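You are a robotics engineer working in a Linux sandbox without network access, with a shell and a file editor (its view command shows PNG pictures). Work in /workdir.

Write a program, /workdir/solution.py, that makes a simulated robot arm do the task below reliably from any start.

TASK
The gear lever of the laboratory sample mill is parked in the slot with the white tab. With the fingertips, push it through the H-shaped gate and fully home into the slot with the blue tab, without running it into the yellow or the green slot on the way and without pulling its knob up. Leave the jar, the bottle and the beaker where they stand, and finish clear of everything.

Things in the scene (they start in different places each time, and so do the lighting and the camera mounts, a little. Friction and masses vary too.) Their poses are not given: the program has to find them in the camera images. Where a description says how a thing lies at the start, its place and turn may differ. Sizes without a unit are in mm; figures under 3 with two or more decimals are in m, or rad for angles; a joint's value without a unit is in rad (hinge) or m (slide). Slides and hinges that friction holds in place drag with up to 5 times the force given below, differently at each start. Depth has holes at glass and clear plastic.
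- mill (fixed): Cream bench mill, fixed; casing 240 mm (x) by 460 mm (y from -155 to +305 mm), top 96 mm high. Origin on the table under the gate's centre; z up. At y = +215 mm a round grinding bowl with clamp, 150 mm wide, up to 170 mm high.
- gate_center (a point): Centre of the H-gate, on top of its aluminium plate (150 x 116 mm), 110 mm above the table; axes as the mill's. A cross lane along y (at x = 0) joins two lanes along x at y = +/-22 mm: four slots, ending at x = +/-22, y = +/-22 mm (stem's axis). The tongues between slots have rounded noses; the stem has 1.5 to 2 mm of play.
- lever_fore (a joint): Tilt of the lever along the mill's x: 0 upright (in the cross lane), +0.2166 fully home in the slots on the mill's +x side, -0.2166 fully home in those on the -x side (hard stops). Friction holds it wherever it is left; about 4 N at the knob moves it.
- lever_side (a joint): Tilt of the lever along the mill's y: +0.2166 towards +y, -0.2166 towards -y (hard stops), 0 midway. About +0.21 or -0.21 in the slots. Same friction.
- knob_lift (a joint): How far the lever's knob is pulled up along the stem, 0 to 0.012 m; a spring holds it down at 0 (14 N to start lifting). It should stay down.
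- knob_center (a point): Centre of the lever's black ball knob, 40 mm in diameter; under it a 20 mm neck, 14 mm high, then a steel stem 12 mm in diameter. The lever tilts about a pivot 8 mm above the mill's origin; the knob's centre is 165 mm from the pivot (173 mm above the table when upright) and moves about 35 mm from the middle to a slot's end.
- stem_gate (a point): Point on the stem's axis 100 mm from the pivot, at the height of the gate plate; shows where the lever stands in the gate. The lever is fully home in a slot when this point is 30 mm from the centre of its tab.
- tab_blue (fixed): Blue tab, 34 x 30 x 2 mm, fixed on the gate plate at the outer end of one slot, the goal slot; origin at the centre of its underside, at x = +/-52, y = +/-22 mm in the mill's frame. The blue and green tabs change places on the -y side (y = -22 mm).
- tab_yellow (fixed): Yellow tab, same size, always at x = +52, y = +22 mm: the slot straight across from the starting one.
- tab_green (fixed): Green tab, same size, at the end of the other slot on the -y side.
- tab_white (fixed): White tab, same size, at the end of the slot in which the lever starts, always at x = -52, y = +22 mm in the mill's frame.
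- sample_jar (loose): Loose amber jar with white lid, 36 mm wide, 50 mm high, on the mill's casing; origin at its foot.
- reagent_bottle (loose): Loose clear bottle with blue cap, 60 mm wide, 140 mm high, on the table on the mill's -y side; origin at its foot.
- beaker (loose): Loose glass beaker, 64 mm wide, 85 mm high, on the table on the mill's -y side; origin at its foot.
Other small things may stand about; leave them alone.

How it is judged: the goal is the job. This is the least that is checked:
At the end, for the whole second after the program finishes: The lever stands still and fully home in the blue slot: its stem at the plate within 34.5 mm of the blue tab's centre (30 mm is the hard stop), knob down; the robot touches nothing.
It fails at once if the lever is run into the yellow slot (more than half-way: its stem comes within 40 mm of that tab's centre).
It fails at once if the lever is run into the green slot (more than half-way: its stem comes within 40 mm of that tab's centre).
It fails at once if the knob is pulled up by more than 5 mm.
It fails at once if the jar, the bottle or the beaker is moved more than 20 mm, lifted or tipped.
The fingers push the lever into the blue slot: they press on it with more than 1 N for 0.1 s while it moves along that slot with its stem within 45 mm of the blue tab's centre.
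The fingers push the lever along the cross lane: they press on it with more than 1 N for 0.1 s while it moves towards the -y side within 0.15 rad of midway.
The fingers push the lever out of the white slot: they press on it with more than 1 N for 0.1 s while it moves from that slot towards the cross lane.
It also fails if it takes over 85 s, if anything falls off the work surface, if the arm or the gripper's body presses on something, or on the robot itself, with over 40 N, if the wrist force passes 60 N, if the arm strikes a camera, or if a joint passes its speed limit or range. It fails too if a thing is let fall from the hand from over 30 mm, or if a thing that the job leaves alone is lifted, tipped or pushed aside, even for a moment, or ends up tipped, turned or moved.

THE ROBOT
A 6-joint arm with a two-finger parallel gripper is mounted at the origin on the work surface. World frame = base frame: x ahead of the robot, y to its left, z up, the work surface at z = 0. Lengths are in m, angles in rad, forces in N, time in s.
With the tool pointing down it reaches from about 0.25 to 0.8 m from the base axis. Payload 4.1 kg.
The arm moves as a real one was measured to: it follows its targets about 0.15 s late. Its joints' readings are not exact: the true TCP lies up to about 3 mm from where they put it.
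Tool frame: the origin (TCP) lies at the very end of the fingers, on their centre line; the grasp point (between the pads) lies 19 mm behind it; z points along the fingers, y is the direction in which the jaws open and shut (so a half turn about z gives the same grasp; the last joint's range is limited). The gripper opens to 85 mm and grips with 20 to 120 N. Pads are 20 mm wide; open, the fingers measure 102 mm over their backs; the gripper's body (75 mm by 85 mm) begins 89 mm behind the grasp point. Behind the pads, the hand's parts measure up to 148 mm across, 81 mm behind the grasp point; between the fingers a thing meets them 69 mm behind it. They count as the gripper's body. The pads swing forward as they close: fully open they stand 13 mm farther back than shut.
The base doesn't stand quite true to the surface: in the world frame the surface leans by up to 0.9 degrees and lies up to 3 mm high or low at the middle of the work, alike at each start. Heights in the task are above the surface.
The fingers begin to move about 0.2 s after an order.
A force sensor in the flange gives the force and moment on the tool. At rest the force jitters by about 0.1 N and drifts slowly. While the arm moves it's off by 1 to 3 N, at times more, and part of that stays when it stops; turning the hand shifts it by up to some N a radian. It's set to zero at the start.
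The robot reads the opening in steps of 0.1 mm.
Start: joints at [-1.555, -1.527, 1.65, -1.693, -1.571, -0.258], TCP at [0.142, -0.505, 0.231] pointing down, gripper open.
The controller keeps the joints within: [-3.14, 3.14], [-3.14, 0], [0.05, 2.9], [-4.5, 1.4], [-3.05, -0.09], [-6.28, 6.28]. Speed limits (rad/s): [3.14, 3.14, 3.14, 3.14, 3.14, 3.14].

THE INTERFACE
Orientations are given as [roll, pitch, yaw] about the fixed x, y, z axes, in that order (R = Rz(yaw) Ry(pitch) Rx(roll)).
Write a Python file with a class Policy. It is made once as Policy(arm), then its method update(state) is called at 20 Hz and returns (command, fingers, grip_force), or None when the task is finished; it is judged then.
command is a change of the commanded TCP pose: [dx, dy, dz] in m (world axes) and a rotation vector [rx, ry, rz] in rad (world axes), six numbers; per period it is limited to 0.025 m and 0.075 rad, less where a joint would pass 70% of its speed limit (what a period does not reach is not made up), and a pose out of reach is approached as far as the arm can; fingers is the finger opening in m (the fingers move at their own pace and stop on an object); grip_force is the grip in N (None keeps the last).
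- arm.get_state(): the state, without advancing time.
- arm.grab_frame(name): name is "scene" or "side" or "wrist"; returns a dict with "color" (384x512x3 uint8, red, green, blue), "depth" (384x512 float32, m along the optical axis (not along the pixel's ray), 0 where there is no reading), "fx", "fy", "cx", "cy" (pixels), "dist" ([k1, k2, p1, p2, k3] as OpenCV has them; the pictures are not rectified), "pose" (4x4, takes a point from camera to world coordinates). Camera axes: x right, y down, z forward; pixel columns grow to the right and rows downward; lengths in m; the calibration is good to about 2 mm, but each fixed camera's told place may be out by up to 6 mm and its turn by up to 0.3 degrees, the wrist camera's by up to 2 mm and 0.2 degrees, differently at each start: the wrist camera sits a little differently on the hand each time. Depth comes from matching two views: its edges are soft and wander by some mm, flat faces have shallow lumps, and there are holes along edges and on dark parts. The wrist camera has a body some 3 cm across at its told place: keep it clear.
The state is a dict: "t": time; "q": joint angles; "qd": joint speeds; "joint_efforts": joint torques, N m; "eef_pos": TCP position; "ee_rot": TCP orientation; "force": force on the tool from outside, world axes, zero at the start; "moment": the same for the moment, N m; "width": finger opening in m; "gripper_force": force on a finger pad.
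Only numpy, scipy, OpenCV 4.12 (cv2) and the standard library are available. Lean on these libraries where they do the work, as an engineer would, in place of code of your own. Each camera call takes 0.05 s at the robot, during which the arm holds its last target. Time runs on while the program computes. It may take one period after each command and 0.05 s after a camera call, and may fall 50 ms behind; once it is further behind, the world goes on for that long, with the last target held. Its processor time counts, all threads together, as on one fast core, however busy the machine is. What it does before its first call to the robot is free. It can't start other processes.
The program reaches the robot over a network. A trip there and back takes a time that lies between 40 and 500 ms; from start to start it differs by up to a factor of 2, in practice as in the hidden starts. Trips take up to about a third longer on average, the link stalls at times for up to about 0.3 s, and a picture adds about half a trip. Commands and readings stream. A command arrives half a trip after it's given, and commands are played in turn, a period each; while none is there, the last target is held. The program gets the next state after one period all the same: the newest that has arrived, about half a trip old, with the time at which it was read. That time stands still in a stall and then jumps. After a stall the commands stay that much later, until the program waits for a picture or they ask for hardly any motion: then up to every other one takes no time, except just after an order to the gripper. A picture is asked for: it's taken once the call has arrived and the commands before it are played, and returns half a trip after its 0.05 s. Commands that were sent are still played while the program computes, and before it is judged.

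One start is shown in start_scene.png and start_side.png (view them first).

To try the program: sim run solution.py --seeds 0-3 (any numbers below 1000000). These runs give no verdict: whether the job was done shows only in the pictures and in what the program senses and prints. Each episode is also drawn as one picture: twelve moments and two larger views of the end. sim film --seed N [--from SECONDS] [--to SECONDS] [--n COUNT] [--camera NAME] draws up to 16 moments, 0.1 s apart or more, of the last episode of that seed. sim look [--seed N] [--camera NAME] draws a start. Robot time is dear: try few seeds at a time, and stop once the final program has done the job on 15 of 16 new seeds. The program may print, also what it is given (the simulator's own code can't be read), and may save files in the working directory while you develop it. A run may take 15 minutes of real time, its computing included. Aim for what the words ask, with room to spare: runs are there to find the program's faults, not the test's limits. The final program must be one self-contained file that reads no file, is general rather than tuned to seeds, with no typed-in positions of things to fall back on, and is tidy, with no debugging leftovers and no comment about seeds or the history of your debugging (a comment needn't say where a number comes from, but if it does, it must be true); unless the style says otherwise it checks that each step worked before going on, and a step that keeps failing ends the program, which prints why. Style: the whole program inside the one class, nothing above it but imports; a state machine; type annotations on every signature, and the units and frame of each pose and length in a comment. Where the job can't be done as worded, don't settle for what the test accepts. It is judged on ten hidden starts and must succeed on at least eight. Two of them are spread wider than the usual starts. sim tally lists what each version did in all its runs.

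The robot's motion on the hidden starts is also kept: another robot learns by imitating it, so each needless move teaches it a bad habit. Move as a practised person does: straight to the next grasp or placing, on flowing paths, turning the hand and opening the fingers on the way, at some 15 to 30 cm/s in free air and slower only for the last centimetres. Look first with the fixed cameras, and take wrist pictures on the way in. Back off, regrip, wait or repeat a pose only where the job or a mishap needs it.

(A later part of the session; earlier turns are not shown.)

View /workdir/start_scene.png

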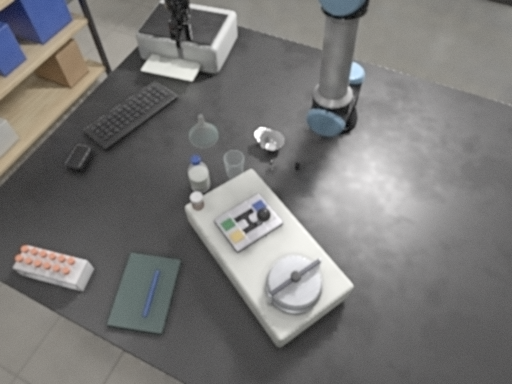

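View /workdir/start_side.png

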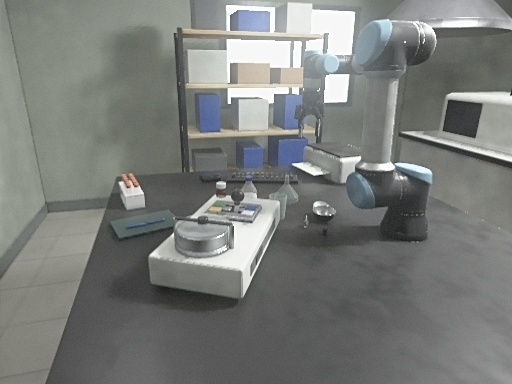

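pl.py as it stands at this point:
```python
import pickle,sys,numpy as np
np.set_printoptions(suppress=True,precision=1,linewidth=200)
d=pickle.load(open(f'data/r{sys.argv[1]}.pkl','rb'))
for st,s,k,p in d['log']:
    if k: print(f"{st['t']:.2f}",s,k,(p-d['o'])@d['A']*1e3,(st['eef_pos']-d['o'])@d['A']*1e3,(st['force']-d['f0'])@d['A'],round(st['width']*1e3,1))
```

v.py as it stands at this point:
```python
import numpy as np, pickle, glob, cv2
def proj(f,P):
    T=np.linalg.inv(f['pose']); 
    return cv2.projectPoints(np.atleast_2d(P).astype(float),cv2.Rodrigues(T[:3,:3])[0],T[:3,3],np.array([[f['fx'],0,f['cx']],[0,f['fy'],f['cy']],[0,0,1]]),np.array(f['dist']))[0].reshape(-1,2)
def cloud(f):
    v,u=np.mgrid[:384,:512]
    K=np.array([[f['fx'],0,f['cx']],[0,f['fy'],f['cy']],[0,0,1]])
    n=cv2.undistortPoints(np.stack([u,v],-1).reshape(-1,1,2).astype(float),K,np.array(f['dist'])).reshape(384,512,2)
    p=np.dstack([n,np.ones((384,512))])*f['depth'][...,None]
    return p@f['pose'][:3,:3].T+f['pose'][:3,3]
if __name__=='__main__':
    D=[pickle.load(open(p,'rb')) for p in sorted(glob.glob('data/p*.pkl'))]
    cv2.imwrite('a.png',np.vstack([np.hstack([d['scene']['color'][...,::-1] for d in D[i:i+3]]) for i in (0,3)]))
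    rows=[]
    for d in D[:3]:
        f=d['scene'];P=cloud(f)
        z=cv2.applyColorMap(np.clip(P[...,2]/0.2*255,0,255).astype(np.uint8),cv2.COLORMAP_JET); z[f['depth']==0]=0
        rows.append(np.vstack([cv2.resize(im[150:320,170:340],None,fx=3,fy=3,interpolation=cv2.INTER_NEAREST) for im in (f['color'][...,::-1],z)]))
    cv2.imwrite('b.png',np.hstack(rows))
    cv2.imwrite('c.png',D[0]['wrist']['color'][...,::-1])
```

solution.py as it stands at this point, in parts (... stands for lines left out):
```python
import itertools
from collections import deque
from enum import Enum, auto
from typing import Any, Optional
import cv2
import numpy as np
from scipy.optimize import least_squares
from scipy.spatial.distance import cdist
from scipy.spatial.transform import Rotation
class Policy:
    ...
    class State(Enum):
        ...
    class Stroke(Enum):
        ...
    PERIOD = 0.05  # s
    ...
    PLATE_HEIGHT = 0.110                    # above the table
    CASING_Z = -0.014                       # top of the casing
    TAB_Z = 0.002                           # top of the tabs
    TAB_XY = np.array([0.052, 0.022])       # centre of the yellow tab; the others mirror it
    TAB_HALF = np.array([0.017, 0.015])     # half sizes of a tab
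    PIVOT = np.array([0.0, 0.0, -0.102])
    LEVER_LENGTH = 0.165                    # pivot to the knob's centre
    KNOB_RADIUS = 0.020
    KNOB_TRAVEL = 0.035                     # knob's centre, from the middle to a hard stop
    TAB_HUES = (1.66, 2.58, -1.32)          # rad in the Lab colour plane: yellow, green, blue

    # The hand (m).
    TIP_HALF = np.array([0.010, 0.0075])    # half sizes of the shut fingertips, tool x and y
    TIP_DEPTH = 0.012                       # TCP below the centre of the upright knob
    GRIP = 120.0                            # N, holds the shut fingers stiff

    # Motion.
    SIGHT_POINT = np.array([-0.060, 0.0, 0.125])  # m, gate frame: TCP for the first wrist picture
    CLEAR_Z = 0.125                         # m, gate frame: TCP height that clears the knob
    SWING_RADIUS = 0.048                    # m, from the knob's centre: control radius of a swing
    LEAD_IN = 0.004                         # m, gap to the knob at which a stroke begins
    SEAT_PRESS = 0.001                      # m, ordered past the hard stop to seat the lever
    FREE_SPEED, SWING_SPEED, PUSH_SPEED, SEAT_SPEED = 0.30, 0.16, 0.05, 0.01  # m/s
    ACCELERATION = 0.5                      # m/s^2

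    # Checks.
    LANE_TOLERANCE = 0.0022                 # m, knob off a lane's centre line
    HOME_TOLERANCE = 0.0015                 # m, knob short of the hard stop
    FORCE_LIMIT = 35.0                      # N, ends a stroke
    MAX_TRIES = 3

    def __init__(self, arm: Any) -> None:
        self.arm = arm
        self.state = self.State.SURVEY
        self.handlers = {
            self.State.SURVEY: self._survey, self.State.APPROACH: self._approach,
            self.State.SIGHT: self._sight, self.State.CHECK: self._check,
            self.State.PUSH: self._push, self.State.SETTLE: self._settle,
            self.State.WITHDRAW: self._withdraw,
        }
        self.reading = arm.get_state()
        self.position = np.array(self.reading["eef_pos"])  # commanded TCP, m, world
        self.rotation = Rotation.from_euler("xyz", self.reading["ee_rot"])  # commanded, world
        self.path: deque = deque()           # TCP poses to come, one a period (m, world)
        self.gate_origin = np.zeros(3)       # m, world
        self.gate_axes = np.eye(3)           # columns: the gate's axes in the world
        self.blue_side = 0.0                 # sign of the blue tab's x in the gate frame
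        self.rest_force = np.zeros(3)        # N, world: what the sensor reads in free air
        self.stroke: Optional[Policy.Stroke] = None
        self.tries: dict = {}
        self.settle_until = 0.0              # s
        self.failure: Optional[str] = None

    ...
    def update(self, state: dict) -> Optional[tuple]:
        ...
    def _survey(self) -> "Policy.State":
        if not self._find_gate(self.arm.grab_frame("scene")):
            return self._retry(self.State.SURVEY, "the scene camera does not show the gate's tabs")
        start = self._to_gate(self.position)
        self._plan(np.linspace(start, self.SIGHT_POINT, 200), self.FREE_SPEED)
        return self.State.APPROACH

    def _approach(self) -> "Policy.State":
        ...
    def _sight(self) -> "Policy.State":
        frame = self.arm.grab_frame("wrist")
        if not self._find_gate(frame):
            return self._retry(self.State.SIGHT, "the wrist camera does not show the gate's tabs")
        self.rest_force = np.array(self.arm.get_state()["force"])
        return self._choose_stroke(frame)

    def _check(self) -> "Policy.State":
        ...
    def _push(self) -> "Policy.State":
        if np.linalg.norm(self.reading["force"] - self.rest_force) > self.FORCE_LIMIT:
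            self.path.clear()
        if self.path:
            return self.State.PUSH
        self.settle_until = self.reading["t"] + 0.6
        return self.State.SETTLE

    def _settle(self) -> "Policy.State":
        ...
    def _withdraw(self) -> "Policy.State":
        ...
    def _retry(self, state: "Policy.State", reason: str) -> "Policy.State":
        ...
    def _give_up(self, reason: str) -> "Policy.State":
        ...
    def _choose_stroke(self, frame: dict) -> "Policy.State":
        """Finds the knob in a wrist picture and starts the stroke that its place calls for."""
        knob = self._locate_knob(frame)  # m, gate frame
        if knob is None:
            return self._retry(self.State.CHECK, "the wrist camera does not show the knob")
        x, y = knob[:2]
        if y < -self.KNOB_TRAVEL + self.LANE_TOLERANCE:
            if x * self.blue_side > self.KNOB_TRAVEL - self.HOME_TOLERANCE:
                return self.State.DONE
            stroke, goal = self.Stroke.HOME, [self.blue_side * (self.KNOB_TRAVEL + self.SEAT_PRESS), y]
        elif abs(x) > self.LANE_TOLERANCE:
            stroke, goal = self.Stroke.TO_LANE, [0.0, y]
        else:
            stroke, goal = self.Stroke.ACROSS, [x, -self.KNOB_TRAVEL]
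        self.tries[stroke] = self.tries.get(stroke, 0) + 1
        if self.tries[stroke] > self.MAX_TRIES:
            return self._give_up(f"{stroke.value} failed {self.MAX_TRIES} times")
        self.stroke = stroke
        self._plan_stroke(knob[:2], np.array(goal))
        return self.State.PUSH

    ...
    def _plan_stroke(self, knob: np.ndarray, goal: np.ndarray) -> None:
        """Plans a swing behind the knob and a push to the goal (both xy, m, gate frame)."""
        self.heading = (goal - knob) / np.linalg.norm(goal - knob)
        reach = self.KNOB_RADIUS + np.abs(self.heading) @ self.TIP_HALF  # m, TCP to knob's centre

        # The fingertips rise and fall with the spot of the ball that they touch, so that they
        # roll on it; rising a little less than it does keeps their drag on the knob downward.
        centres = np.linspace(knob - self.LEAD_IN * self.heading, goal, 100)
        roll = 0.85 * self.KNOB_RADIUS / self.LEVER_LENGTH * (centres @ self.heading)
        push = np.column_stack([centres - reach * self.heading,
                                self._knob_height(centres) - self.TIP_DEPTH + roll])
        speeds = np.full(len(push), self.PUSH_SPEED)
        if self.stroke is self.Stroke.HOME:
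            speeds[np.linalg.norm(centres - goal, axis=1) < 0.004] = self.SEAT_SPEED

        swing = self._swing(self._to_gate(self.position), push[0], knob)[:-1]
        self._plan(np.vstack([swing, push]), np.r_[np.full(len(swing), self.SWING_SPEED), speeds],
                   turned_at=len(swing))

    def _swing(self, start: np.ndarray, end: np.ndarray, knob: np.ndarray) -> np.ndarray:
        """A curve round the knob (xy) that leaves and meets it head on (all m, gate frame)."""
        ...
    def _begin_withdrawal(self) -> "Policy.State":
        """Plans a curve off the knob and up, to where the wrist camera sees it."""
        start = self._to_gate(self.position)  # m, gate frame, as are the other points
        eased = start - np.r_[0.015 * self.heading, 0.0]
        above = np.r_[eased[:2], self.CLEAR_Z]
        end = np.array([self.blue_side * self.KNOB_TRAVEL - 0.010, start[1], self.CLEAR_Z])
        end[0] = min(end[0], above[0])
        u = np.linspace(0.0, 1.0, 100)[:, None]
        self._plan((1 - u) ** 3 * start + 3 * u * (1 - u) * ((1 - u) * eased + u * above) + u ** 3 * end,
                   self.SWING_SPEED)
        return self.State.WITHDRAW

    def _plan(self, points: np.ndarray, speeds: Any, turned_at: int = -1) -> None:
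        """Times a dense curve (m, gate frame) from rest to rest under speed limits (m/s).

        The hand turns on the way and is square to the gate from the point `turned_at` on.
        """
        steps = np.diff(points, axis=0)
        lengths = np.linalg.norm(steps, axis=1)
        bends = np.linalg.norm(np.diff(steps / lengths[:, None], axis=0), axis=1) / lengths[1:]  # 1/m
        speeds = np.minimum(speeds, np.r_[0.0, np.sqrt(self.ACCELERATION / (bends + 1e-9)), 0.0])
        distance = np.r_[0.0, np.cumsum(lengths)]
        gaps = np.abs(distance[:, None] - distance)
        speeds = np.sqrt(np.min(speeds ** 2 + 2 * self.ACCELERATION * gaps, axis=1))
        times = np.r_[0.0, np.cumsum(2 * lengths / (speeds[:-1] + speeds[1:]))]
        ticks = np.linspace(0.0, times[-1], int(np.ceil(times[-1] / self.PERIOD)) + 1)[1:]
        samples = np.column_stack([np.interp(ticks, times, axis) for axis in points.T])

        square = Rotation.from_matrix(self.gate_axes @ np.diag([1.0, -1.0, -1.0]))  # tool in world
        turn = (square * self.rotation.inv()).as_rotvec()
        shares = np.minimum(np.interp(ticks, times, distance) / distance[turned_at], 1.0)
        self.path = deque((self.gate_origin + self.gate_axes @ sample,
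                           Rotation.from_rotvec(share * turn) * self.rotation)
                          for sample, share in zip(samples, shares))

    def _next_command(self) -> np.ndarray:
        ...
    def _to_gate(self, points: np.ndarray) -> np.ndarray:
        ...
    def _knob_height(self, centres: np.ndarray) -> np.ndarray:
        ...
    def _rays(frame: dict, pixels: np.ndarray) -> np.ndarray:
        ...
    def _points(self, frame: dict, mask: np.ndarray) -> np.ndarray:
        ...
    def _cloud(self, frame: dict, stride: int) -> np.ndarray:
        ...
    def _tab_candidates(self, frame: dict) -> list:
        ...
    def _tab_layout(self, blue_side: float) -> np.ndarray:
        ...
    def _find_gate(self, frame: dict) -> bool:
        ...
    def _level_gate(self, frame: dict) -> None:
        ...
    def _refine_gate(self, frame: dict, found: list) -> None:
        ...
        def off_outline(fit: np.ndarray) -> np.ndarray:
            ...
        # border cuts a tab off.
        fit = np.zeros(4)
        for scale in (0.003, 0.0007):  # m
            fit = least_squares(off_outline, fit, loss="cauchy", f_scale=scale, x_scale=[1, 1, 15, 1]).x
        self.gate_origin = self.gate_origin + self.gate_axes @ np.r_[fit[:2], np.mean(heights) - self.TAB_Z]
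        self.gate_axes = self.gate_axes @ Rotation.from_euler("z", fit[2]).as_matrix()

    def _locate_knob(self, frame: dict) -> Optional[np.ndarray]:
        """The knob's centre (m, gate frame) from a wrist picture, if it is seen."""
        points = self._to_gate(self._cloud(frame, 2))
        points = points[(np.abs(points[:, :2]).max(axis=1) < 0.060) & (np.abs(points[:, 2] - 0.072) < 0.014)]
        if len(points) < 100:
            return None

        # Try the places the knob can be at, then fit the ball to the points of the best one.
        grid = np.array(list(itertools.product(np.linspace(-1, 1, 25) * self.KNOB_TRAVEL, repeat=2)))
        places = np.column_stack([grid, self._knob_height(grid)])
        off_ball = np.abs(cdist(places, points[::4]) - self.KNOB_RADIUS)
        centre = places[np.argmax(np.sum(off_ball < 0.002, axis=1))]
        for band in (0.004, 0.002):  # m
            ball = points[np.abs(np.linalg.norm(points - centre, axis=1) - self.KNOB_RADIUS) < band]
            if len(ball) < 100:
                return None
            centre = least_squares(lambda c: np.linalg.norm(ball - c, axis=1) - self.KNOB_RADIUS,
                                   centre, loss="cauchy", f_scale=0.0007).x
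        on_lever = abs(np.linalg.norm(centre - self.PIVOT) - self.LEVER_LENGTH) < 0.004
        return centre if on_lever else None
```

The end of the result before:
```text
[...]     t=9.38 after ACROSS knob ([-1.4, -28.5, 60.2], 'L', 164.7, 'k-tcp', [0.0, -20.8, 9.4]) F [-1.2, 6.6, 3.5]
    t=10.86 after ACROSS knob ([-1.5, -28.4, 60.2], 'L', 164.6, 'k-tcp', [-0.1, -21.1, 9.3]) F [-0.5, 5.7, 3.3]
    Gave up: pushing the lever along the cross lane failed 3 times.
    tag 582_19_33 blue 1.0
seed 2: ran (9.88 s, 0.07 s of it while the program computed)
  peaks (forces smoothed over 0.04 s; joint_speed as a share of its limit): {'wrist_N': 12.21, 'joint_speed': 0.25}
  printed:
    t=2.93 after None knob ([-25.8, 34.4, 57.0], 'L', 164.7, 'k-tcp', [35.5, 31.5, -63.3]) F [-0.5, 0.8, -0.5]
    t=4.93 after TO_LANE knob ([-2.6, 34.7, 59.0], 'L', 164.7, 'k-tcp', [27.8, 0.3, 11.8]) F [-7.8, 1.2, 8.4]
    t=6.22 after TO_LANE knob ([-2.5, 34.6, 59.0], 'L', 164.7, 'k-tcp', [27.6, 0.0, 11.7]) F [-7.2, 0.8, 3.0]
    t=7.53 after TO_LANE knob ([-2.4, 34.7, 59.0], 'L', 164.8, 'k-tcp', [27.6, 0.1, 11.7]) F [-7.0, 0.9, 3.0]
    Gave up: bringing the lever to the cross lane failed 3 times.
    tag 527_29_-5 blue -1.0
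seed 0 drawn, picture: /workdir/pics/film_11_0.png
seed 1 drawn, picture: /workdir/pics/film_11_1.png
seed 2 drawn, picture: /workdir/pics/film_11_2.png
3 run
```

```bash
cd /workdir; python3 pl.py 582_19_33 | head -130; cat > im.py <<'E'
import pickle,sys,numpy as np,cv2
rows=[]
for t in sys.argv[1:]:
    d=pickle.load(open(f'data/r{t}.pkl','rb'))
    ims=[f['color'][...,::-1] for n,f in d['fr'] if n=='wrist']
    ims=(ims+[ims[0]*0]*4)[:4]
    rows.append(np.hstack(ims))
cv2.imwrite('a.png',np.vstack(rows))
E
python3 im.py 582_19_33 530_-53_-31
```

View /workdir/a.png

```text
2.91 PUSH TO_LANE [-60.3  -0.8 115.3] [-74.3  -6.  115.7] [ 0.  -0.1  0.1] 0.0
3.13 PUSH TO_LANE [-60.8  -0.  113.7] [-61.6  -1.5 115.8] [-0.3  0.3  0.7] 0.0
3.18 PUSH TO_LANE [-61.7   1.1 111. ] [-60.9  -1.3 115.8] [0.1 0.2 0.3] 0.0
3.23 PUSH TO_LANE [-62.9   2.8 107.3] [-60.6  -1.2 115.7] [ 0.1 -0.2  0.1] 0.0
3.28 PUSH TO_LANE [-64.4   4.9 102.4] [-60.5  -1.1 115.6] [ 0.1 -0.1  0.4] 0.0
3.33 PUSH TO_LANE [-66.    7.7  96.5] [-60.5  -0.7 115. ] [-0.3 -0.   0.4] 0.0
3.38 PUSH TO_LANE [-67.5  11.   89.7] [-60.9  -0.1 113.6] [-0.2 -0.5  0.8] 0.0
3.43 PUSH TO_LANE [-68.8  14.4  82.7] [-61.6   0.9 111.3] [ 0.4 -0.4  1.4] 0.0
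3.48 PUSH TO_LANE [-69.6  18.   75.7] [-62.5   2.3 108.1] [ 0.9 -0.4  0.8] 0.0
3.53 PUSH TO_LANE [-70.   21.7  68.7] [-63.8   4.3 103.8] [-0.6  0.4  0.8] 0.0
3.58 PUSH TO_LANE [-69.9  25.3  61.7] [-65.1   6.7  98.5] [-0.2 -0.2 -0. ] 0.0
3.63 PUSH TO_LANE [-69.2  28.7  55.1] [-66.5   9.6  92.5] [ 0.3 -0.5  0. ] 0.0
3.68 PUSH TO_LANE [-68.   31.4  49.6] [-67.7  12.8  86. ] [-0.1 -0.  -0.3] 0.0
3.73 PUSH TO_LANE [-66.4  33.5  45.3] [-68.6  16.2  79.3] [ 0.3 -0.   0.3] 0.0
3.78 PUSH TO_LANE [-64.4  34.8  42.4] [-69.1  19.6  72.4] [0.5 0.2 0.8] 0.0
3.83 PUSH TO_LANE [-62.4  35.4  40.8] [-69.2  23.1  65.6] [-0.3  0.2  0. ] 0.0
3.88 PUSH TO_LANE [-60.8  35.6  40.5] [-68.8  26.4  59.3] [-0.3  0.   0.2] 0.0
3.93 PUSH TO_LANE [-59.1  35.5  41. ] [-67.9  29.3  53.6] [-0.7  0.8 -0.9] 0.0
3.98 PUSH TO_LANE [-56.8  35.5  41.7] [-66.7  31.6  49. ] [-0.3  0.9 -0.2] 0.0
4.03 PUSH TO_LANE [-54.4  35.5  42.3] [-65.1  33.3  45.5] [ 0.   0.8 -0.5] 0.0
4.08 PUSH TO_LANE [-52.   35.5  42.9] [-63.5  34.3  43.3] [-0.   0.4 -0.2] 0.0
4.13 PUSH TO_LANE [-49.6  35.5  43.5] [-61.8  35.   42.1] [-0.2  0.1 -0. ] 0.0
4.18 PUSH TO_LANE [-47.2  35.5  44. ] [-59.9  35.3  41.8] [-0.5 -0.   0.2] 0.0
4.23 PUSH TO_LANE [-44.7  35.5  44.5] [-57.8  35.4  41.8] [-0.5 -0.3 -0.1] 0.0
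4.28 PUSH TO_LANE [-42.3  35.5  44.9] [-55.5  35.5  42.2] [-0.7  0.6  0.1] 0.0
4.33 PUSH TO_LANE [-39.9  35.5  45.3] [-53.6  35.5  42.6] [-5.9  1.   3. ] -0.0
4.38 PUSH TO_LANE [-37.4  35.5  45.7] [-51.3  35.5  43.2] [-5.7  1.5  3.9] -0.0
4.43 PUSH TO_LANE [-35.   35.5  46.1] [-48.9  35.4  43.8] [-6.1  1.1  4.6] -0.0
4.48 PUSH TO_LANE [-32.5  35.5  46.4] [-46.4  35.4  44.3] [-6.   1.4  5.4] -0.0
4.53 PUSH TO_LANE [-30.7  35.5  46.6] [-44.   35.4  44.8] [-5.8  1.6  5.8] -0.0
4.58 PUSH TO_LANE [-30.1  35.5  46.7] [-41.5  35.4  45.3] [-5.8  1.2  6.5] -0.0
4.63 SETTLE TO_LANE [-30.1  35.5  46.7] [-39.1  35.3  45.8] [-5.2  1.3  6.1] -0.0
4.68 SETTLE TO_LANE [-30.1  35.5  46.7] [-36.7  35.3  46.1] [-5.4  1.4  5.6] -0.0
4.73 SETTLE TO_LANE [-30.1  35.5  46.7] [-34.4  35.3  46.4] [-5.   1.3  5.9] -0.0
4.78 SETTLE TO_LANE [-30.1  35.5  46.7] [-32.7  35.3  46.7] [-4.7  1.1  5.1] -0.0
4.83 SETTLE TO_LANE [-30.1  35.5  46.7] [-31.7  35.3  46.7] [-4.6  1.1  5.5] -0.0
4.88 SETTLE TO_LANE [-30.1  35.5  46.7] [-31.   35.3  46.8] [-4.8  0.8  5. ] -0.0
4.93 PUSH ACROSS [-30.8  35.5  46.6] [-30.7  35.3  46.8] [-4.9  1.   5.4] -0.0
5.16 PUSH ACROSS [-32.6  35.8  46.6] [-30.4  35.3  46.9] [-4.8  0.7  5. ] -0.0
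5.21 PUSH ACROSS [-35.3  37.   46.5] [-30.4  35.3  46.9] [-4.8  0.7  5.3] -0.0
5.26 PUSH ACROSS [-37.7  39.4  46.3] [-30.4  35.3  46.9] [-4.6  1.   5.3] -0.0
5.31 PUSH ACROSS [-39.3  43.   46.1] [-30.6  35.3  46.9] [-2.7  0.4  3.2] -0.0
5.36 PUSH ACROSS [-40.   47.6  45.8] [-31.2  35.5  46.8] [ 0.2 -0.2  0.4] 0.0
5.41 PUSH ACROSS [-39.4  52.9  45.4] [-32.6  36.1  46.6] [-0.1 -0.5  0.1] 0.0
5.46 PUSH ACROSS [-37.5  58.3  45. ] [-34.5  37.2  46.5] [ 0.2 -0.6  0.2] 0.0
5.51 PUSH ACROSS [-34.4  63.4  44.6] [-36.3  39.4  46.3] [ 0.2 -0.7  0.4] 0.0
5.56 PUSH ACROSS [-30.2  67.8  44.2] [-37.8  42.4  46.1] [ 0.5 -1.2  0.6] 0.0
5.61 PUSH ACROSS [-25.3  71.3  43.8] [-38.6  46.3  45.9] [-0.3 -0.1  0.1] 0.0
5.66 PUSH ACROSS [-19.9  73.6  43.4] [-38.3  50.8  45.6] [-0.4 -0.4  0.3] 0.0
5.71 PUSH ACROSS [-14.5  74.7  43. ] [-36.9  55.6  45.3] [-0.9 -0.3 -0.6] 0.0
5.76 PUSH ACROSS [-9.7 74.4 42.7] [-34.5  60.4  44.9] [-0.7  0.4 -0. ] 0.0
5.81 PUSH ACROSS [-5.8 73.2 42.4] [-31.1  64.7  44.5] [-1.1  0.2 -0.1] 0.0
5.86 PUSH ACROSS [-3.1 71.2 42.2] [-26.8  68.3  44.1] [-0.6  0.1  0.2] 0.0
5.91 PUSH ACROSS [-1.7 68.7 42.1] [-22.1  70.9  43.7] [-0.3  1.4 -0.1] 0.0
5.96 PUSH ACROSS [-1.4 66.5 42.1] [-17.3  72.5  43.4] [-0.7  0.8 -0.2] 0.0
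6.01 PUSH ACROSS [-1.4 64.3 42.8] [-12.7  73.   43. ] [-0.1  0.7  0.3] 0.0
6.06 PUSH ACROSS [-1.5 61.9 43.6] [-8.9 72.5 42.7] [0.3 0.1 0.5] 0.0
6.11 PUSH ACROSS [-1.5 59.6 44.3] [-5.9 71.2 42.5] [0.3 1.2 0.1] 0.0
6.16 PUSH ACROSS [-1.5 57.2 45. ] [-4.  69.4 42.3] [ 0.4  0.4 -0.2] 0.0
6.21 PUSH ACROSS [-1.5 54.8 45.7] [-2.8 67.5 42.5] [-0.1  0.9  0.4] 0.0
6.26 PUSH ACROSS [-1.5 52.3 46.3] [-2.2 65.4 42.8] [0.2 1.1 0.3] 0.0
6.31 PUSH ACROSS [-1.5 49.9 46.9] [-1.8 63.1 43.3] [ 0.   0.5 -0. ] 0.0
6.36 PUSH ACROSS [-1.5 47.5 47.5] [-1.6 60.8 44. ] [ 0.1  0.9 -0.1] 0.0
6.41 PUSH ACROSS [-1.5 45.1 48. ] [-1.6 58.6 44.6] [-0.1  3.8  0.5] -0.0
6.46 PUSH ACROSS [-1.5 42.6 48.5] [-1.6 56.5 45.1] [-0.8  6.8  0.3] -0.0
6.51 PUSH ACROSS [-1.5 40.2 48.9] [-1.5 54.4 45.7] [-0.9  7.4  1.7] -0.0
6.56 PUSH ACROSS [-1.5 37.7 49.3] [-1.5 52.1 46.4] [-1.2  8.3  2.6] -0.0
6.61 PUSH ACROSS [-1.5 35.2 49.7] [-1.5 49.7 47. ] [-2.   8.4  3. ] -0.0
6.66 PUSH ACROSS [-1.5 32.8 50.1] [-1.5 47.2 47.6] [-2.7  8.4  4.1] -0.0
6.71 PUSH ACROSS [-1.5 30.3 50.4] [-1.5 44.8 48.2] [-3.7  8.5  5.7] -0.0
6.76 PUSH ACROSS [-1.5 27.8 50.6] [-1.5 42.3 48.7] [-3.1  8.5  6.2] -0.0
6.81 PUSH ACROSS [-1.5 25.3 50.9] [-1.5 39.8 49.2] [-2.9  9.   6.2] -0.0
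6.86 PUSH ACROSS [-1.5 22.9 51.1] [-1.5 37.3 49.7] [-3.   9.2  7.4] -0.0
6.91 PUSH ACROSS [-1.5 20.4 51.2] [-1.5 34.8 50.1] [-4.   8.8  7.9] -0.0
6.96 PUSH ACROSS [-1.5 17.9 51.4] [-1.4 32.4 50.5] [-3.8  9.3  8.9] -0.0
7.01 PUSH ACROSS [-1.5 15.4 51.4] [-1.4 29.8 50.8] [-3.7  8.1  8.1] -0.0
7.06 PUSH ACROSS [-1.5 12.9 51.5] [-1.4 27.3 51.1] [-3.4  8.1  7.9] -0.0
7.11 PUSH ACROSS [-1.5 10.4 51.5] [-1.4 24.9 51.3] [-3.   8.9  8.5] -0.0
7.16 PUSH ACROSS [-1.5  7.9 51.5] [-1.4 22.4 51.5] [-3.   8.5  7.5] -0.0
7.21 PUSH ACROSS [-1.5  5.4 51.4] [-1.4 19.9 51.6] [-3.2  7.7  7.5] -0.0
7.26 PUSH ACROSS [-1.5  2.9 51.3] [-1.4 17.4 51.7] [-2.7  7.6  7.4] -0.0
7.31 PUSH ACROSS [-1.5  0.4 51.1] [-1.4 14.9 51.8] [-2.7  7.6  7.8] -0.0
7.36 PUSH ACROSS [-1.6 -2.  51. ] [-1.4 12.4 51.8] [-3.   7.5  7.8] -0.0
7.41 PUSH ACROSS [-1.6 -4.5 50.7] [-1.4  9.8 51.8] [-2.5  7.   7.5] -0.0
7.46 PUSH ACROSS [-1.6 -6.3 50.6] [-1.4  7.3 51.8] [-1.9  7.   7.6] -0.0
7.51 PUSH ACROSS [-1.6 -7.  50.5] [-1.4  4.8 51.7] [-2.1  6.9  7.5] -0.0
7.56 SETTLE ACROSS [-1.6 -7.  50.5] [-1.4  2.3 51.6] [-1.8  6.7  6.9] -0.0
7.61 SETTLE ACROSS [-1.6 -7.  50.5] [-1.3 -0.1 51.4] [-1.4  6.8  6.7] -0.0
7.66 SETTLE ACROSS [-1.6 -7.  50.5] [-1.3 -2.4 51.2] [-1.8  6.2  7.3] -0.0
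7.71 SETTLE ACROSS [-1.6 -7.  50.5] [-1.3 -4.1 51.1] [-0.6  6.   6.9] -0.0
7.76 SETTLE ACROSS [-1.6 -7.  50.5] [-1.3 -5.3 51. ] [-0.9  5.5  6.9] -0.0
7.81 SETTLE ACROSS [-1.6 -7.  50.5] [-1.3 -5.9 50.9] [-0.5  6.   6.9] -0.0
7.86 SETTLE ACROSS [-1.6 -7.  50.5] [-1.3 -6.2 50.9] [-0.7  5.8  6.6] -0.0
7.91 PUSH ACROSS [-1.6 -6.3 50.5] [-1.3 -6.4 50.9] [-0.7  5.8  6.6] -0.0
8.13 PUSH ACROSS [-1.6 -4.6 50.5] [-1.4 -6.5 50.8] [-0.7  6.   6.6] -0.0
8.18 PUSH ACROSS [-1.6 -1.6 50.5] [-1.4 -6.5 50.8] [-0.5  5.7  6.6] -0.0
8.23 PUSH ACROSS [-1.6  2.6 50.5] [-1.3 -6.5 50.9] [-0.6  5.8  6.5] -0.0
8.28 PUSH ACROSS [-1.6  7.4 50.6] [-1.3 -6.2 50.9] [-0.6  5.5  6.3] -0.0
8.33 PUSH ACROSS [-1.6 11.1 50.8] [-1.3 -5.6 50.8] [-0.1  3.9  5.2] -0.0
8.38 PUSH ACROSS [-1.6 13.5 50.9] [-1.4 -4.1 50.8] [0.4 1.8 3. ] -0.0
8.43 PUSH ACROSS [-1.5 14.8 51.1] [-1.5 -1.7 50.6] [ 0.3 -0.5 -0.1] -0.0
8.48 PUSH ACROSS [-1.5 14.7 51.3] [-1.6  1.5 50.6] [ 0.5 -0.3 -0.1] 0.0
8.53 PUSH ACROSS [-1.5 13.3 51.4] [-1.6  5.2 50.6] [-0.3  0.3  0.2] 0.0
8.58 PUSH ACROSS [-1.5 10.7 51.6] [-1.6  8.5 50.7] [ 0.3  0.5 -0.1] 0.0
8.63 PUSH ACROSS [-1.5  7.1 51.6] [-1.5 11.1 51. ] [0.  0.7 0.5] 0.0
8.68 PUSH ACROSS [-1.5  4.3 51.7] [-1.5 12.8 51.1] [ 0.   0.3 -0. ] 0.0
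8.73 PUSH ACROSS [-1.5  2.2 51.6] [-1.5 13.2 51.3] [ 0.2  0.3 -0. ] 0.0
8.78 PUSH ACROSS [-1.5 -0.2 51.4] [-1.5 12.5 51.4] [ 0.2  0.7 -0. ] 0.0
8.83 PUSH ACROSS [-1.5 -2.7 51.3] [-1.5 10.7 51.5] [-0.2  0.4  0.5] 0.0
8.88 PUSH ACROSS [-1.5 -5.1 51. ] [-1.4  8.3 51.6] [-0.3  0.3  0.2] 0.0
8.93 PUSH ACROSS [-1.5 -6.9 50.8] [-1.4  5.9 51.6] [-0.3  0.8 -0.4] 0.0
8.98 PUSH ACROSS [-1.5 -7.5 50.8] [-1.4  3.5 51.6] [0.  0.8 0.1] 0.0
9.03 SETTLE ACROSS [-1.5 -7.5 50.8] [-1.5  1.1 51.5] [ 0.1  0.1 -0. ] 0.0
9.08 SETTLE ACROSS [-1.5 -7.5 50.8] [-1.4 -1.3 51.3] [0.1 0.  0.2] 0.0
9.13 SETTLE ACROSS [-1.5 -7.5 50.8] [-1.5 -3.5 51.1] [-0.2  0.7  0.8] -0.0
9.18 SETTLE ACROSS [-1.5 -7.5 50.8] [-1.4 -5.  51. ] [-0.   3.4  2.5] -0.0
9.23 SETTLE ACROSS [-1.5 -7.5 50.8] [-1.4 -5.9 50.9] [-0.3  5.2  3.4] -0.0
9.28 SETTLE ACROSS [-1.5 -7.5 50.8] [-1.4 -6.4 50.9] [-0.5  6.2  3.4] -0.0
9.33 SETTLE ACROSS [-1.5 -7.5 50.8] [-1.4 -6.6 50.8] [-0.7  6.5  3.7] -0.0
9.38 PUSH ACROSS [-1.5 -6.8 50.8] [-1.4 -6.7 50.8] [-1.2  6.6  3.5] -0.0
9.61 PUSH ACROSS [-1.5 -5.1 50.8] [-1.4 -6.9 50.8] [-0.9  6.5  3.5] -0.0
9.66 PUSH ACROSS [-1.5 -2.1 50.8] [-1.4 -6.9 50.8] [-1.3  6.6  3.5] -0.0
9.71 PUSH ACROSS [-1.5  2.  50.8] [-1.4 -6.8 50.8] [-0.8  6.4  3.4] -0.0
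9.76 PUSH ACROSS [-1.4  6.8 50.9] [-1.4 -6.6 50.8] [-0.9  5.8  3.6] -0.0
9.81 PUSH ACROSS [-1.4 10.5 51. ] [-1.4 -6.  50.9] [-0.8  4.3  3.9] -0.0
9.86 PUSH ACROSS [-1.4 12.9 51.1] [-1.4 -4.6 50.9] [-0.4  1.9  2.8] -0.0
9.91 PUSH ACROSS [-1.4 14.3 51.2] [-1.4 -2.3 50.8] [-0.2 -0.5  0.1] -0.0
9.96 PUSH ACROSS [-1.4 14.3 51.4] [-1.4  0.9 50.8] [-0.2 -0.4 -0. ] 0.0
10.01 PUSH ACROSS [-1.4 13.  51.5] [-1.4  4.6 50.9] [ 0.4 -0.1  0.3] 0.0
10.06 PUSH ACROSS [-1.4 10.6 51.6] [-1.4  7.9 51. ] [0.6 0.1 0.5] 0.0
```

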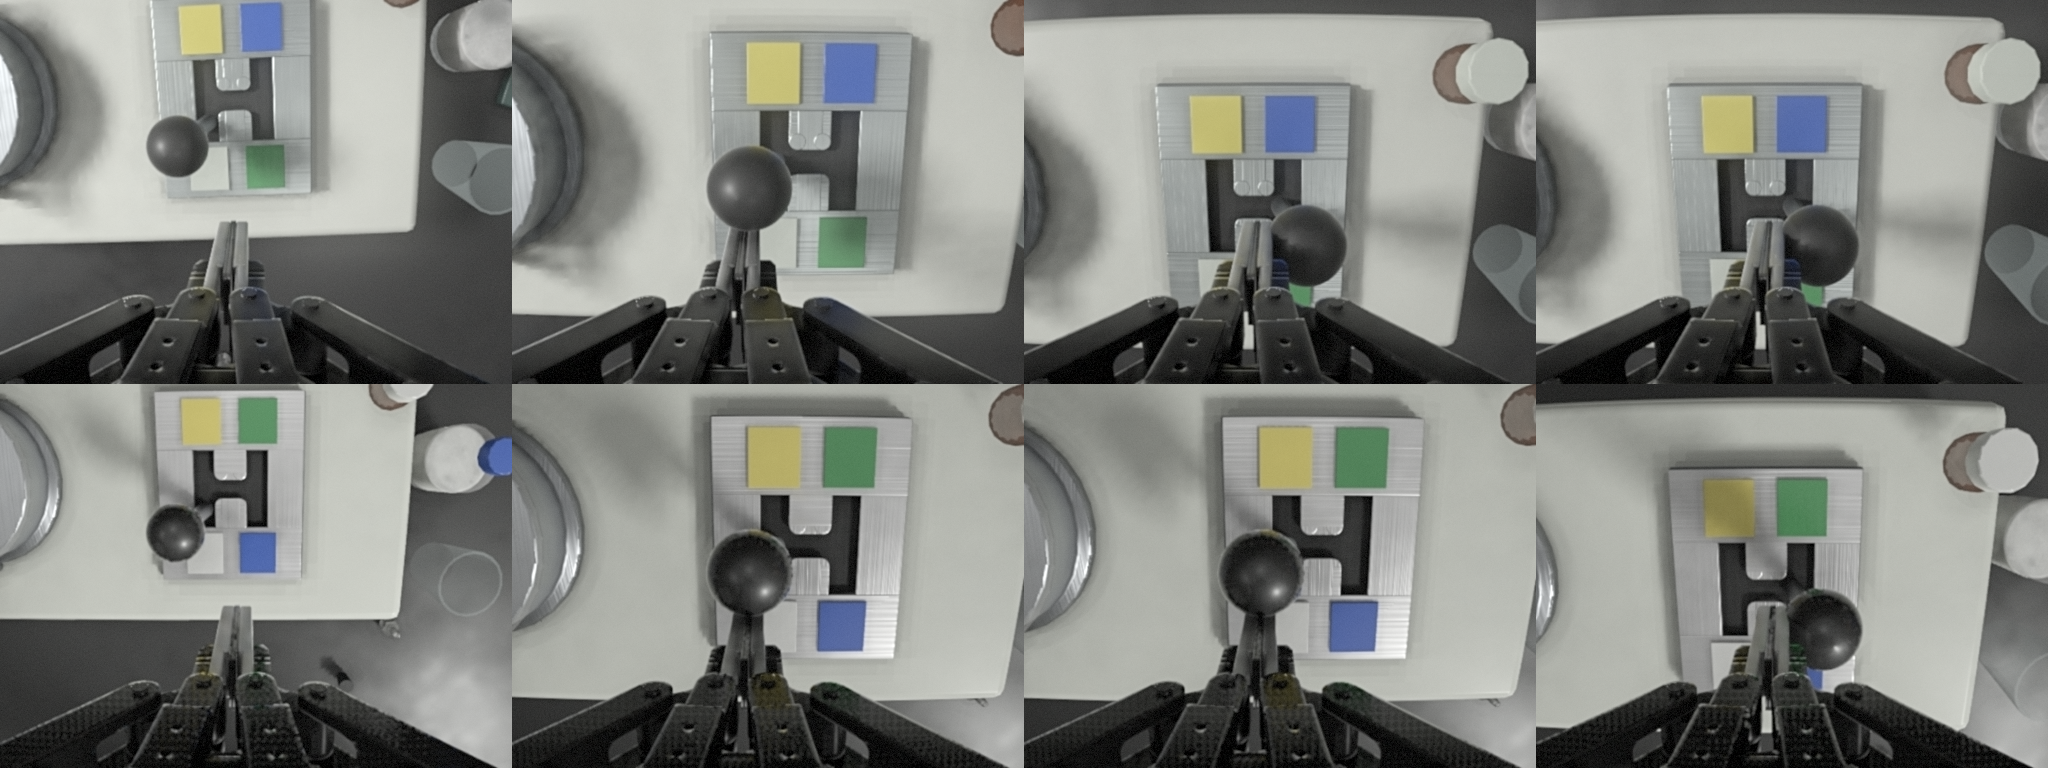

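```bash
cd /workdir; cat > t5.py <<'E'
from v import *
import sys
np.set_printoptions(suppress=True,precision=1,linewidth=200)
from scipy.spatial.transform import Rotation as Ro
d=pickle.load(open(sorted(glob.glob('data/p*.pkl'))[0],'rb'))
T=np.eye(4);T[:3,:3]=Ro.from_euler('xyz',d['st']['ee_rot']).as_matrix();T[:3,3]=d['st']['eef_pos']
C=np.linalg.inv(T)@d['wrist']['pose']; print(C[:3,3]*1e3)
for p in sorted(glob.glob('data/r*.pkl')):
    d=pickle.load(open(p,'rb'));print(p)
    for i,k,pos,R,o,A in d['looks']:
        f=dict(d['fr'][i][1]); Tt=f['pose']@np.linalg.inv(C); f['pose']=C
        P=cloud(f)[f['depth']>0]*1e3
        out=[]
        for z0,z1 in((8,18),(18,30),(8,30)):
            q=P[(P[:,2]<-z0)&(P[:,2]>-z1)&(abs(P[:,0]-10)<5)&(abs(P[:,1])<14)]
            x=np.median(q[:,0]); q=q[abs(q[:,0]-x)<1]
            out.append(np.r_[len(q),x,q[:,1].mean(),np.percentile(q[:,1],[3,97])])
        print(*out,'knob in tool',(o+A@k-Tt[:3,3])@Tt[:3,:3]*1e3)
E
python3 t5.py
```

```text
[  72.2    5.9 -188.4]
data/r527_29_-5.pkl
[191.    9.   -0.9  -6.9   5.7] [292.    9.   -0.8  -7.    5.3] [483.    9.   -0.8  -6.9   5.3] knob in tool [ 37.2 -37.8  64.1]
[42.   9.6 -0.7 -7.3  8. ] [288.    9.3  -0.9  -6.9   5. ] [335.    9.3  -0.9  -7.1   5.3] knob in tool [ 28.2  -0.1 -11.6]
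[38.   9.2 -1.3 -7.5  6.2] [302.    9.3  -0.5  -6.8   5.3] [340.    9.3  -0.6  -7.    5.7] knob in tool [ 28.3   0.1 -11.9]
[42.   9.2 -1.2 -8.5  7. ] [300.    9.3  -0.9  -7.    5.3] [342.    9.3  -0.9  -7.2   5.3] knob in tool [ 28.2   0.1 -11.9]
data/r530_-53_-31.pkl
[177.    9.7  -1.   -6.9   5.2] [276.    9.8  -0.1  -6.6   5.7] [449.    9.7  -0.4  -6.8   5.7] knob in tool [ 34.9 -44.2  76.1]
[33.  10.  -0.9 -9.2 10. ] [249.   10.1  -0.6  -6.7   5.7] [282.   10.1  -0.6  -7.1   5.7] knob in tool [ 28.7   0.3 -11.9]
[19.   9.7 -0.  -7.5  8.7] [299.   10.   -0.1  -6.5   6.2] [319.   10.   -0.1  -6.7   6.2] knob in tool [ 28.6   0.2 -12.4]
[224.    9.9   0.8  -6.8   8.5] [368.    9.5   2.   -6.5  12.9] [587.    9.7   1.4  -6.6  12.4] knob in tool [-0.1 23.3 -9. ]
[206.   10.1   0.5  -6.8   8. ] [348.    9.6   1.8  -6.4  12. ] [556.    9.8   1.3  -6.6  11.5] knob in tool [ 0.1 23.3 -9.4]
[208.   10.    0.5  -6.8   7.9] [366.    9.7   2.   -6.4  12.9] [571.    9.8   1.4  -6.7  12.4] knob in tool [-0.1 23.3 -9.3]
data/r582_19_33.pkl
[175.    9.7  -2.   -8.1   4.3] [272.    9.9  -2.1  -8.2   3.9] [447.    9.8  -2.1  -8.2   4. ] knob in tool [ 38.6 -40.1  59.6]
[55.   9.9 -3.6 -8.4  6.4] [280.   10.1  -1.7  -8.1   4. ] [337.   10.1  -2.1  -8.2   4.3] knob in tool [ 29.    0.2 -11.9]
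[216.   10.1  -0.9  -8.2   6.2] [381.    9.9   1.   -7.9  12.8] [594.   10.    0.2  -8.   12.3] knob in tool [-0.1 21.4 -9.4]
[212.   10.   -1.   -8.1   6.5] [393.    9.8   0.9  -8.2  12.8] [596.    9.9   0.1  -8.2  12. ] knob in tool [-0.1 21.5 -9.4]
[228.   10.1  -0.8  -8.4   6.7] [382.   10.    1.   -8.3  12.8] [609.   10.    0.3  -8.3  12.4] knob in tool [-0.1 21.7 -9.3]
```

```bash
cd /workdir; python3 - <<'E'
s=open('solution.py').read()
def rep(a,b):
    global s
    assert s.count(a)==1,a
    s=s.replace(a,b)
rep('''    TIP_HALF = np.array([0.010, 0.0075])    # half sizes of the shut fingertips, tool x and y
''','''    TIP_HALF = np.array([0.010, 0.0063])    # half sizes of the shut fingertips, tool x and y
    TIP_GIVE = np.array([0.00018, 0.00040])  # m/N, how far they yield to the knob along x and y
''')
rep('''        self.path: deque''','''        self.camera_in_tool = np.eye(4)      # the wrist camera's told pose, m, tool frame
        self.tip_offset = np.zeros(2)        # m, gate axes: fingertips as seen, from the told TCP
        self.heading = np.zeros(2)           # gate axes: unit direction of the stroke
        self.stroke_end = np.zeros(2)        # m, gate frame: TCP at the stroke's end, without give
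        self.drag = 0.0                      # N, the lever's friction along the stroke
        self.give = 0.0                      # m, added along the stroke for the yielding fingertips
        self.path: deque''')
rep('''        start = self._to_gate(self.position)
        self._plan(np.lin''','''        tool = np.eye(4)  # m, world
        tool[:3, :3], tool[:3, 3] = self.rotation.as_matrix(), self.position
        self.camera_in_tool = np.linalg.inv(tool) @ self.arm.grab_frame("wrist")["pose"]
        start = self._to_gate(self.position)  # m, gate frame
        self._plan(np.lin''')
rep('''        self.rest_force = np.array(self.arm''','''        if not self._locate_fingertips(frame):
            return self._retry(self.State.SIGHT, "the wrist camera does not show the shut fingertips")
        self.rest_force = np.array(self.arm''')
rep('''        if np.linalg.norm(self.reading["force"] - self.rest_force) > self.FORCE_LIMIT:
            self.path.clear()
        if self.path:
''','''        force = (self.reading["force"] - self.rest_force) @ self.gate_axes  # N, gate axes
        if np.linalg.norm(force) > self.FORCE_LIMIT:
            self.path.clear()
        if self.path:
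            # The friction is felt short of the stroke's end, where no hard stop adds to it.
            to_go = (self.stroke_end - self._to_gate(self.reading["eef_pos"])[:2]) @ self.heading  # m
            resistance = -force[:2] @ self.heading  # N
            if to_go > 0.005 and resistance > self.TOUCH_FORCE:
                self.drag += 0.5 * (resistance - self.drag)
            self.give += 0.5 * (np.abs(self.heading) @ self.TIP_GIVE * self.drag - self.give)
''')
rep('''    FORCE_LIMIT =''','''    TOUCH_FORCE = 2.5                       # N, above the sensor's error in motion
    FORCE_LIMIT =''')
rep('''centres - reach * self.heading,''','''centres - reach * self.heading - self.tip_offset,''')
rep('''        swing = self._swing(self._to_gate(self.position), push[0], knob)[:-1]''','''        self.stroke_end, self.drag = push[-1, :2], 0.0

        swing = self._swing(self._to_gate(self.position), push[0], knob - self.tip_offset)[:-1]''')
rep('''        self.path = deque((''','''        self.give = 0.0
        self.path = deque((''')
rep('''popleft()
''','''popleft()
        position = position + self.gate_axes[:, :2] @ self.heading * self.give
''')
rep('''    def _locate_knob(''','''    def _locate_fingertips(self, frame: dict) -> bool:
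        """Sets the fingertips' offset, and so the camera mount's error, if their near face shows."""
        points = self._cloud({**frame, "pose": self.camera_in_tool}, 1)  # m, tool frame
        x, y, z = np.abs(points - [self.TIP_HALF[0], 0.0, -0.019]).T
        face = points[(x < 0.005) & (y < 0.014) & (z < 0.011)]
        if len(face) < 50:
            return False
        face_x = np.median(face[:, 0])
        face_y = np.mean(np.percentile(face[np.abs(face[:, 0] - face_x) < 0.001, 1], [10, 90]))
        self.tip_offset = np.array([face_x - self.TIP_HALF[0], -face_y])
        return True

    def _locate_knob(''')
rep("self.Stroke.ACROSS, [x, -self.KNOB_TRAVEL]","self.Stroke.ACROSS, [x, -self.KNOB_TRAVEL]")
open('solution.py','w').write(s)
E
sed -i "s/,'F',np/,'tip',r(s.tip_offset),'drag',round(s.drag,1),'F',np/" dbg_tail.py
cat solution.py dbg_tail.py > cal.py; cat >> cal.py <<'E'
P1=Policy
class Policy(P1):
    "presses slowly on after the ACROSS and HOME strokes to measure the stiffness at the stops"
    n=0; pressed=set()
    def _settle(s):
        r=super()._settle()  if (s.stroke.name=='TO_LANE' or s.stroke in s.pressed) else None
        if r is not None: return r
        F=(s.reading['force']-s.rest_force)@s.gate_axes
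        if not s.n: s.p0=s.position.copy()
        s.n+=1
        if s.n>8:
            if s.n%2==0: print(s.stroke.name,round((s.reading['eef_pos']-s.p0)@s.gate_axes[:,:2]@s.heading*1e3+s.give*1e3,2),F.round(1))
            if np.linalg.norm(F)>25 or s.n>100:
                f=s.arm.grab_frame('wrist'); s._refine_gate(f,s._tab_candidates(f)); s._locate_knob(f)
                s.pressed.add(s.stroke); s.n=0
            else:
                g=s.gate_axes[:,:2]@s.heading
                s.path.append((s.position+g*(0.00015-s.give),s.rotation))
        return s.State.SETTLE
E
sim run cal.py --seeds 3-5
```

```text
seed 3: ran (15.6 s, 0.07 s of it while the program computed)
  peaks (forces smoothed over 0.04 s; joint_speed as a share of its limit): {'wrist_N': 28.73, 'joint_speed': 0.23}
  printed:
    t=2.97 after None knob ([-24.6, 34.1, 57.4], 'L', 164.8, 'k-tcp', [35.9, 36.0, -61.8]) tip [0.8, 0.9] drag 0.0 F [1.3, 0.0, -0.7]
    t=4.90 after TO_LANE knob ([-0.9, 34.3, 59.4], 'L', 165.0, 'k-tcp', [29.3, 1.2, 12.2]) tip [0.8, 0.9] drag 8.3 F [-7.4, 1.8, 8.3]
    ACROSS 2.14 [-3.4  6.   4.8]
    ACROSS 2.17 [-3.6  6.   4.7]
    ACROSS 2.33 [-3.7  6.   4.5]
    ACROSS 2.55 [-3.6  7.   4.5]
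    ACROSS 2.7 [-3.5  7.9  4.7]
    ACROSS 2.86 [-3.9  9.   5.2]
    ACROSS 3.01 [-4.  10.2  5.3]
    ACROSS 3.16 [-4.2 11.8  5.2]
    ACROSS 3.31 [-4.5 12.8  5.9]
    ACROSS 3.44 [-4.8 14.   6.6]
    ACROSS 3.59 [-4.7 15.5  6.6]
    ACROSS 3.71 [-4.8 16.9  6.6]
    ACROSS 3.85 [-4.8 17.9  6.9]
    ACROSS 3.98 [-5.2 19.3  7.4]
    ACROSS 4.12 [-5.5 20.6  8. ]
    ACROSS 4.25 [-5.7 22.2  8.3]
    ACROSS 4.39 [-5.9 23.4  8.9]
    t=9.53 after ACROSS knob ([-0.3, -35.3, 58.1], 'L', 164.0, 'k-tcp', [1.0, -18.6, 8.4]) tip [0.8, 0.9] drag 6.9 F [-6.0, 23.3, 8.9]
    t=9.72 after ACROSS knob ([-0.5, -35.2, 58.2], 'L', 164.1, 'k-tcp', [0.8, -18.6, 8.5]) tip [0.8, 0.9] drag 6.9 F [-6.2, 25.3, 9.3]
    HOME 0.21 [-13.   -0.2  10. ]
    HOME 0.24 [-13.2  -0.   10.2]
    HOME 0.35 [-14.2  -0.   10.3]
    HOME 0.49 [-16.1   0.   11.1]
    HOME 0.65 [-17.5  -0.1  11.6]
    HOME 0.82 [-19.1  -0.1  12.4]
    HOME 0.99 [-20.9  -0.2  12.7]
    t=13.11 after HOME knob ([34.9, -35.0, 55.4], 'L', 165.0, 'k-tcp', [26.5, 1.7, 7.6]) tip [0.8, 0.9] drag 5.8 F [-21.7, -0.4, 13.2]
    t=14.14 after HOME knob ([34.7, -34.9, 55.3], 'L', 164.9, 'k-tcp', [40.8, 1.2, -69.7]) tip [0.8, 0.9] drag 5.8 F [-0.4, 0.4, 0.3]
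    The lever is home in the blue slot.
    tag 564_-2_10 blue 1.0
seed 4: ran (15.72 s, 0.08 s of it while the program computed)
  peaks (forces smoothed over 0.04 s; joint_speed as a share of its limit): {'wrist_N': 27.52, 'joint_speed': 0.25}
  printed:
    t=3.08 after None knob ([-28.6, 34.4, 56.9], 'L', 165.1, 'k-tcp', [32.6, 31.5, -75.5]) tip [1.0, 0.8] drag 0.0 F [-0.5, 0.2, -0.3]
    t=5.21 after TO_LANE knob ([-0.3, 34.4, 59.5], 'L', 165.2, 'k-tcp', [29.6, 1.0, 12.5]) tip [1.0, 0.8] drag 9.4 F [-8.2, 1.0, 7.2]
    ACROSS 1.93 [-5.3  6.   3.8]
    ACROSS 1.99 [-5.5  5.9  3.6]
    ACROSS 2.15 [-5.4  6.4  3.8]
    ACROSS 2.37 [-5.4  6.7  3.8]
    ACROSS 2.53 [-5.1  7.3  3.7]
    ACROSS 2.7 [-5.3  8.5  3.5]
    ACROSS 2.86 [-5.5  9.6  3.8]
    ACROSS 3.01 [-5.6 11.   3.7]
    ACROSS 3.16 [-5.8 12.1  4.3]
    ACROSS 3.3 [-5.2 13.1  4.3]
    ACROSS 3.43 [-5.2 14.9  4.5]
    ACROSS 3.56 [-5.5 15.9  4.8]
    ACROSS 3.69 [-5.3 17.4  4.6]
    ACROSS 3.83 [-5.8 18.7  5. ]
    ACROSS 3.96 [-5.4 20.   5.1]
    ACROSS 4.09 [-5.3 21.2  5. ]
    ACROSS 4.22 [-5.3 22.7  5.1]
    ACROSS 4.35 [-5.3 24.2  5.2]
    t=9.94 after ACROSS knob ([0.2, -35.4, 57.5], 'L', 163.4, 'k-tcp', [0.9, -18.4, 8.5]) tip [1.0, 0.8] drag 6.5 F [-5.6, 24.2, 5.2]
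    t=10.13 after ACROSS knob ([0.3, -35.4, 57.9], 'L', 163.7, 'k-tcp', [1.0, -18.4, 8.5]) tip [1.0, 0.8] drag 6.5 F [-5.6, 26.2, 5.2]
    HOME 0.39 [-16.5  -0.7  11.5]
    HOME 0.41 [-16.9  -0.7  11.7]
    HOME 0.52 [-17.9  -0.9  12.3]
    HOME 0.66 [-19.1  -1.   12.8]
    HOME 0.81 [-21.1  -1.3  13.7]
    t=13.22 after HOME knob ([34.9, -35.1, 55.5], 'L', 165.1, 'k-tcp', [27.1, 1.8, 7.1]) tip [1.0, 0.8] drag 7.2 F [-21.1, -1.2, 13.7]
    t=14.26 after HOME knob ([34.6, -35.0, 55.6], 'L', 165.1, 'k-tcp', [41.7, 0.9, -69.5]) tip [1.0, 0.8] drag 7.2 F [-0.7, -0.3, -0.2]
    The lever is home in the blue slot.
    tag 539_25_-3 blue 1.0
seed 5: ran (17.07 s, 0.07 s of it while the program computed)
  peaks (forces smoothed over 0.04 s; joint_speed as a share of its limit): {'wrist_N': 28.54, 'joint_speed': 0.25}
  printed:
    t=3.00 after None knob ([-30.1, 34.2, 56.6], 'L', 165.0, 'k-tcp', [30.4, 37.6, -69.6]) tip [2.0, 0.4] drag 0.0 F [0.5, -0.1, -0.2]
    t=5.24 after TO_LANE knob ([-0.2, 34.1, 59.4], 'L', 164.9, 'k-tcp', [31.0, 0.8, 12.2]) tip [2.0, 0.4] drag 7.1 F [-5.7, 1.0, 5.0]
    ACROSS 1.65 [-2.7  4.4  1.7]
    ACROSS 1.68 [-2.7  4.8  2.2]
    ACROSS 1.8 [-2.4  4.8  2. ]
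    ACROSS 2.06 [-2.3  4.8  1.9]
    ACROSS 2.28 [-2.4  5.4  1.8]
    ACROSS 2.47 [-2.7  6.6  2.2]
    ACROSS 2.63 [-2.8  7.5  2.1]
    ACROSS 2.79 [-2.8  8.7  2.3]
    ACROSS 2.95 [-2.6 10.2  2.3]
    ACROSS 3.09 [-2.7 11.1  2.8]
    ACROSS 3.23 [-2.5 12.6  2.9]
    ACROSS 3.37 [-3.  13.7  3.1]
    ACROSS 3.51 [-2.8 15.2  3.3]
    ACROSS 3.66 [-2.9 16.7  3.5]
    ACROSS 3.78 [-3.1 17.8  3.6]
    ACROSS 3.91 [-3.  19.3  3.8]
    ACROSS 4.04 [-2.9 20.8  3.8]
    ACROSS 4.17 [-2.9 21.5  4.1]
    ACROSS 4.3 [-2.8 23.1  4.2]
    ACROSS 4.45 [-3.  24.7  3.9]
    t=10.28 after ACROSS knob ([-0.0, -35.2, 59.1], 'L', 164.9, 'k-tcp', [2.0, -19.2, 8.2]) tip [2.0, 0.4] drag 5.1 F [-3.0, 24.7, 3.9]
    t=10.52 after ACROSS knob ([-0.1, -35.3, 55.6], 'L', 161.4, 'k-tcp', [2.0, -19.2, 8.2]) tip [2.0, 0.4] drag 5.1 F [-3.2, 27.6, 4.5]
    HOME -0.18 [9.5 0.6 1.2]
    HOME -0.18 [9.6 0.8 1.3]
    HOME -0.09 [10.3  0.8  1. ]
    HOME 0.05 [11.9  1.1  0.2]
    HOME 0.2 [13.3  1.2 -0.8]
    HOME 0.37 [15.6  1.2 -1.6]
    HOME 0.52 [17.1  1.4 -2.1]
    HOME 0.69 [18.8  1.5 -2.8]
    HOME 0.85 [20.3  1.8 -3.9]
    HOME 1.01 [22.3  2.  -4.6]
    HOME 1.18 [24.3  1.9 -5.8]
    t=14.31 after HOME knob None tip [2.0, 0.4] drag 4.7 F [24.3, 1.9, -5.8]
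    t=15.55 after HOME knob ([-35.1, -34.8, 55.3], 'L', 164.9, 'k-tcp', [10.4, 0.4, -69.5]) tip [2.0, 0.4] drag 4.7 F [-0.2, 0.9, -0.5]
    The lever is home in the blue slot.
    tag 525_-3_-1 blue -1.0
seed 3 drawn, picture: /workdir/pics/film_14_3.png
seed 4 drawn, picture: /workdir/pics/film_14_4.png
seed 5 drawn, picture: /workdir/pics/film_14_5.png
3 run
```

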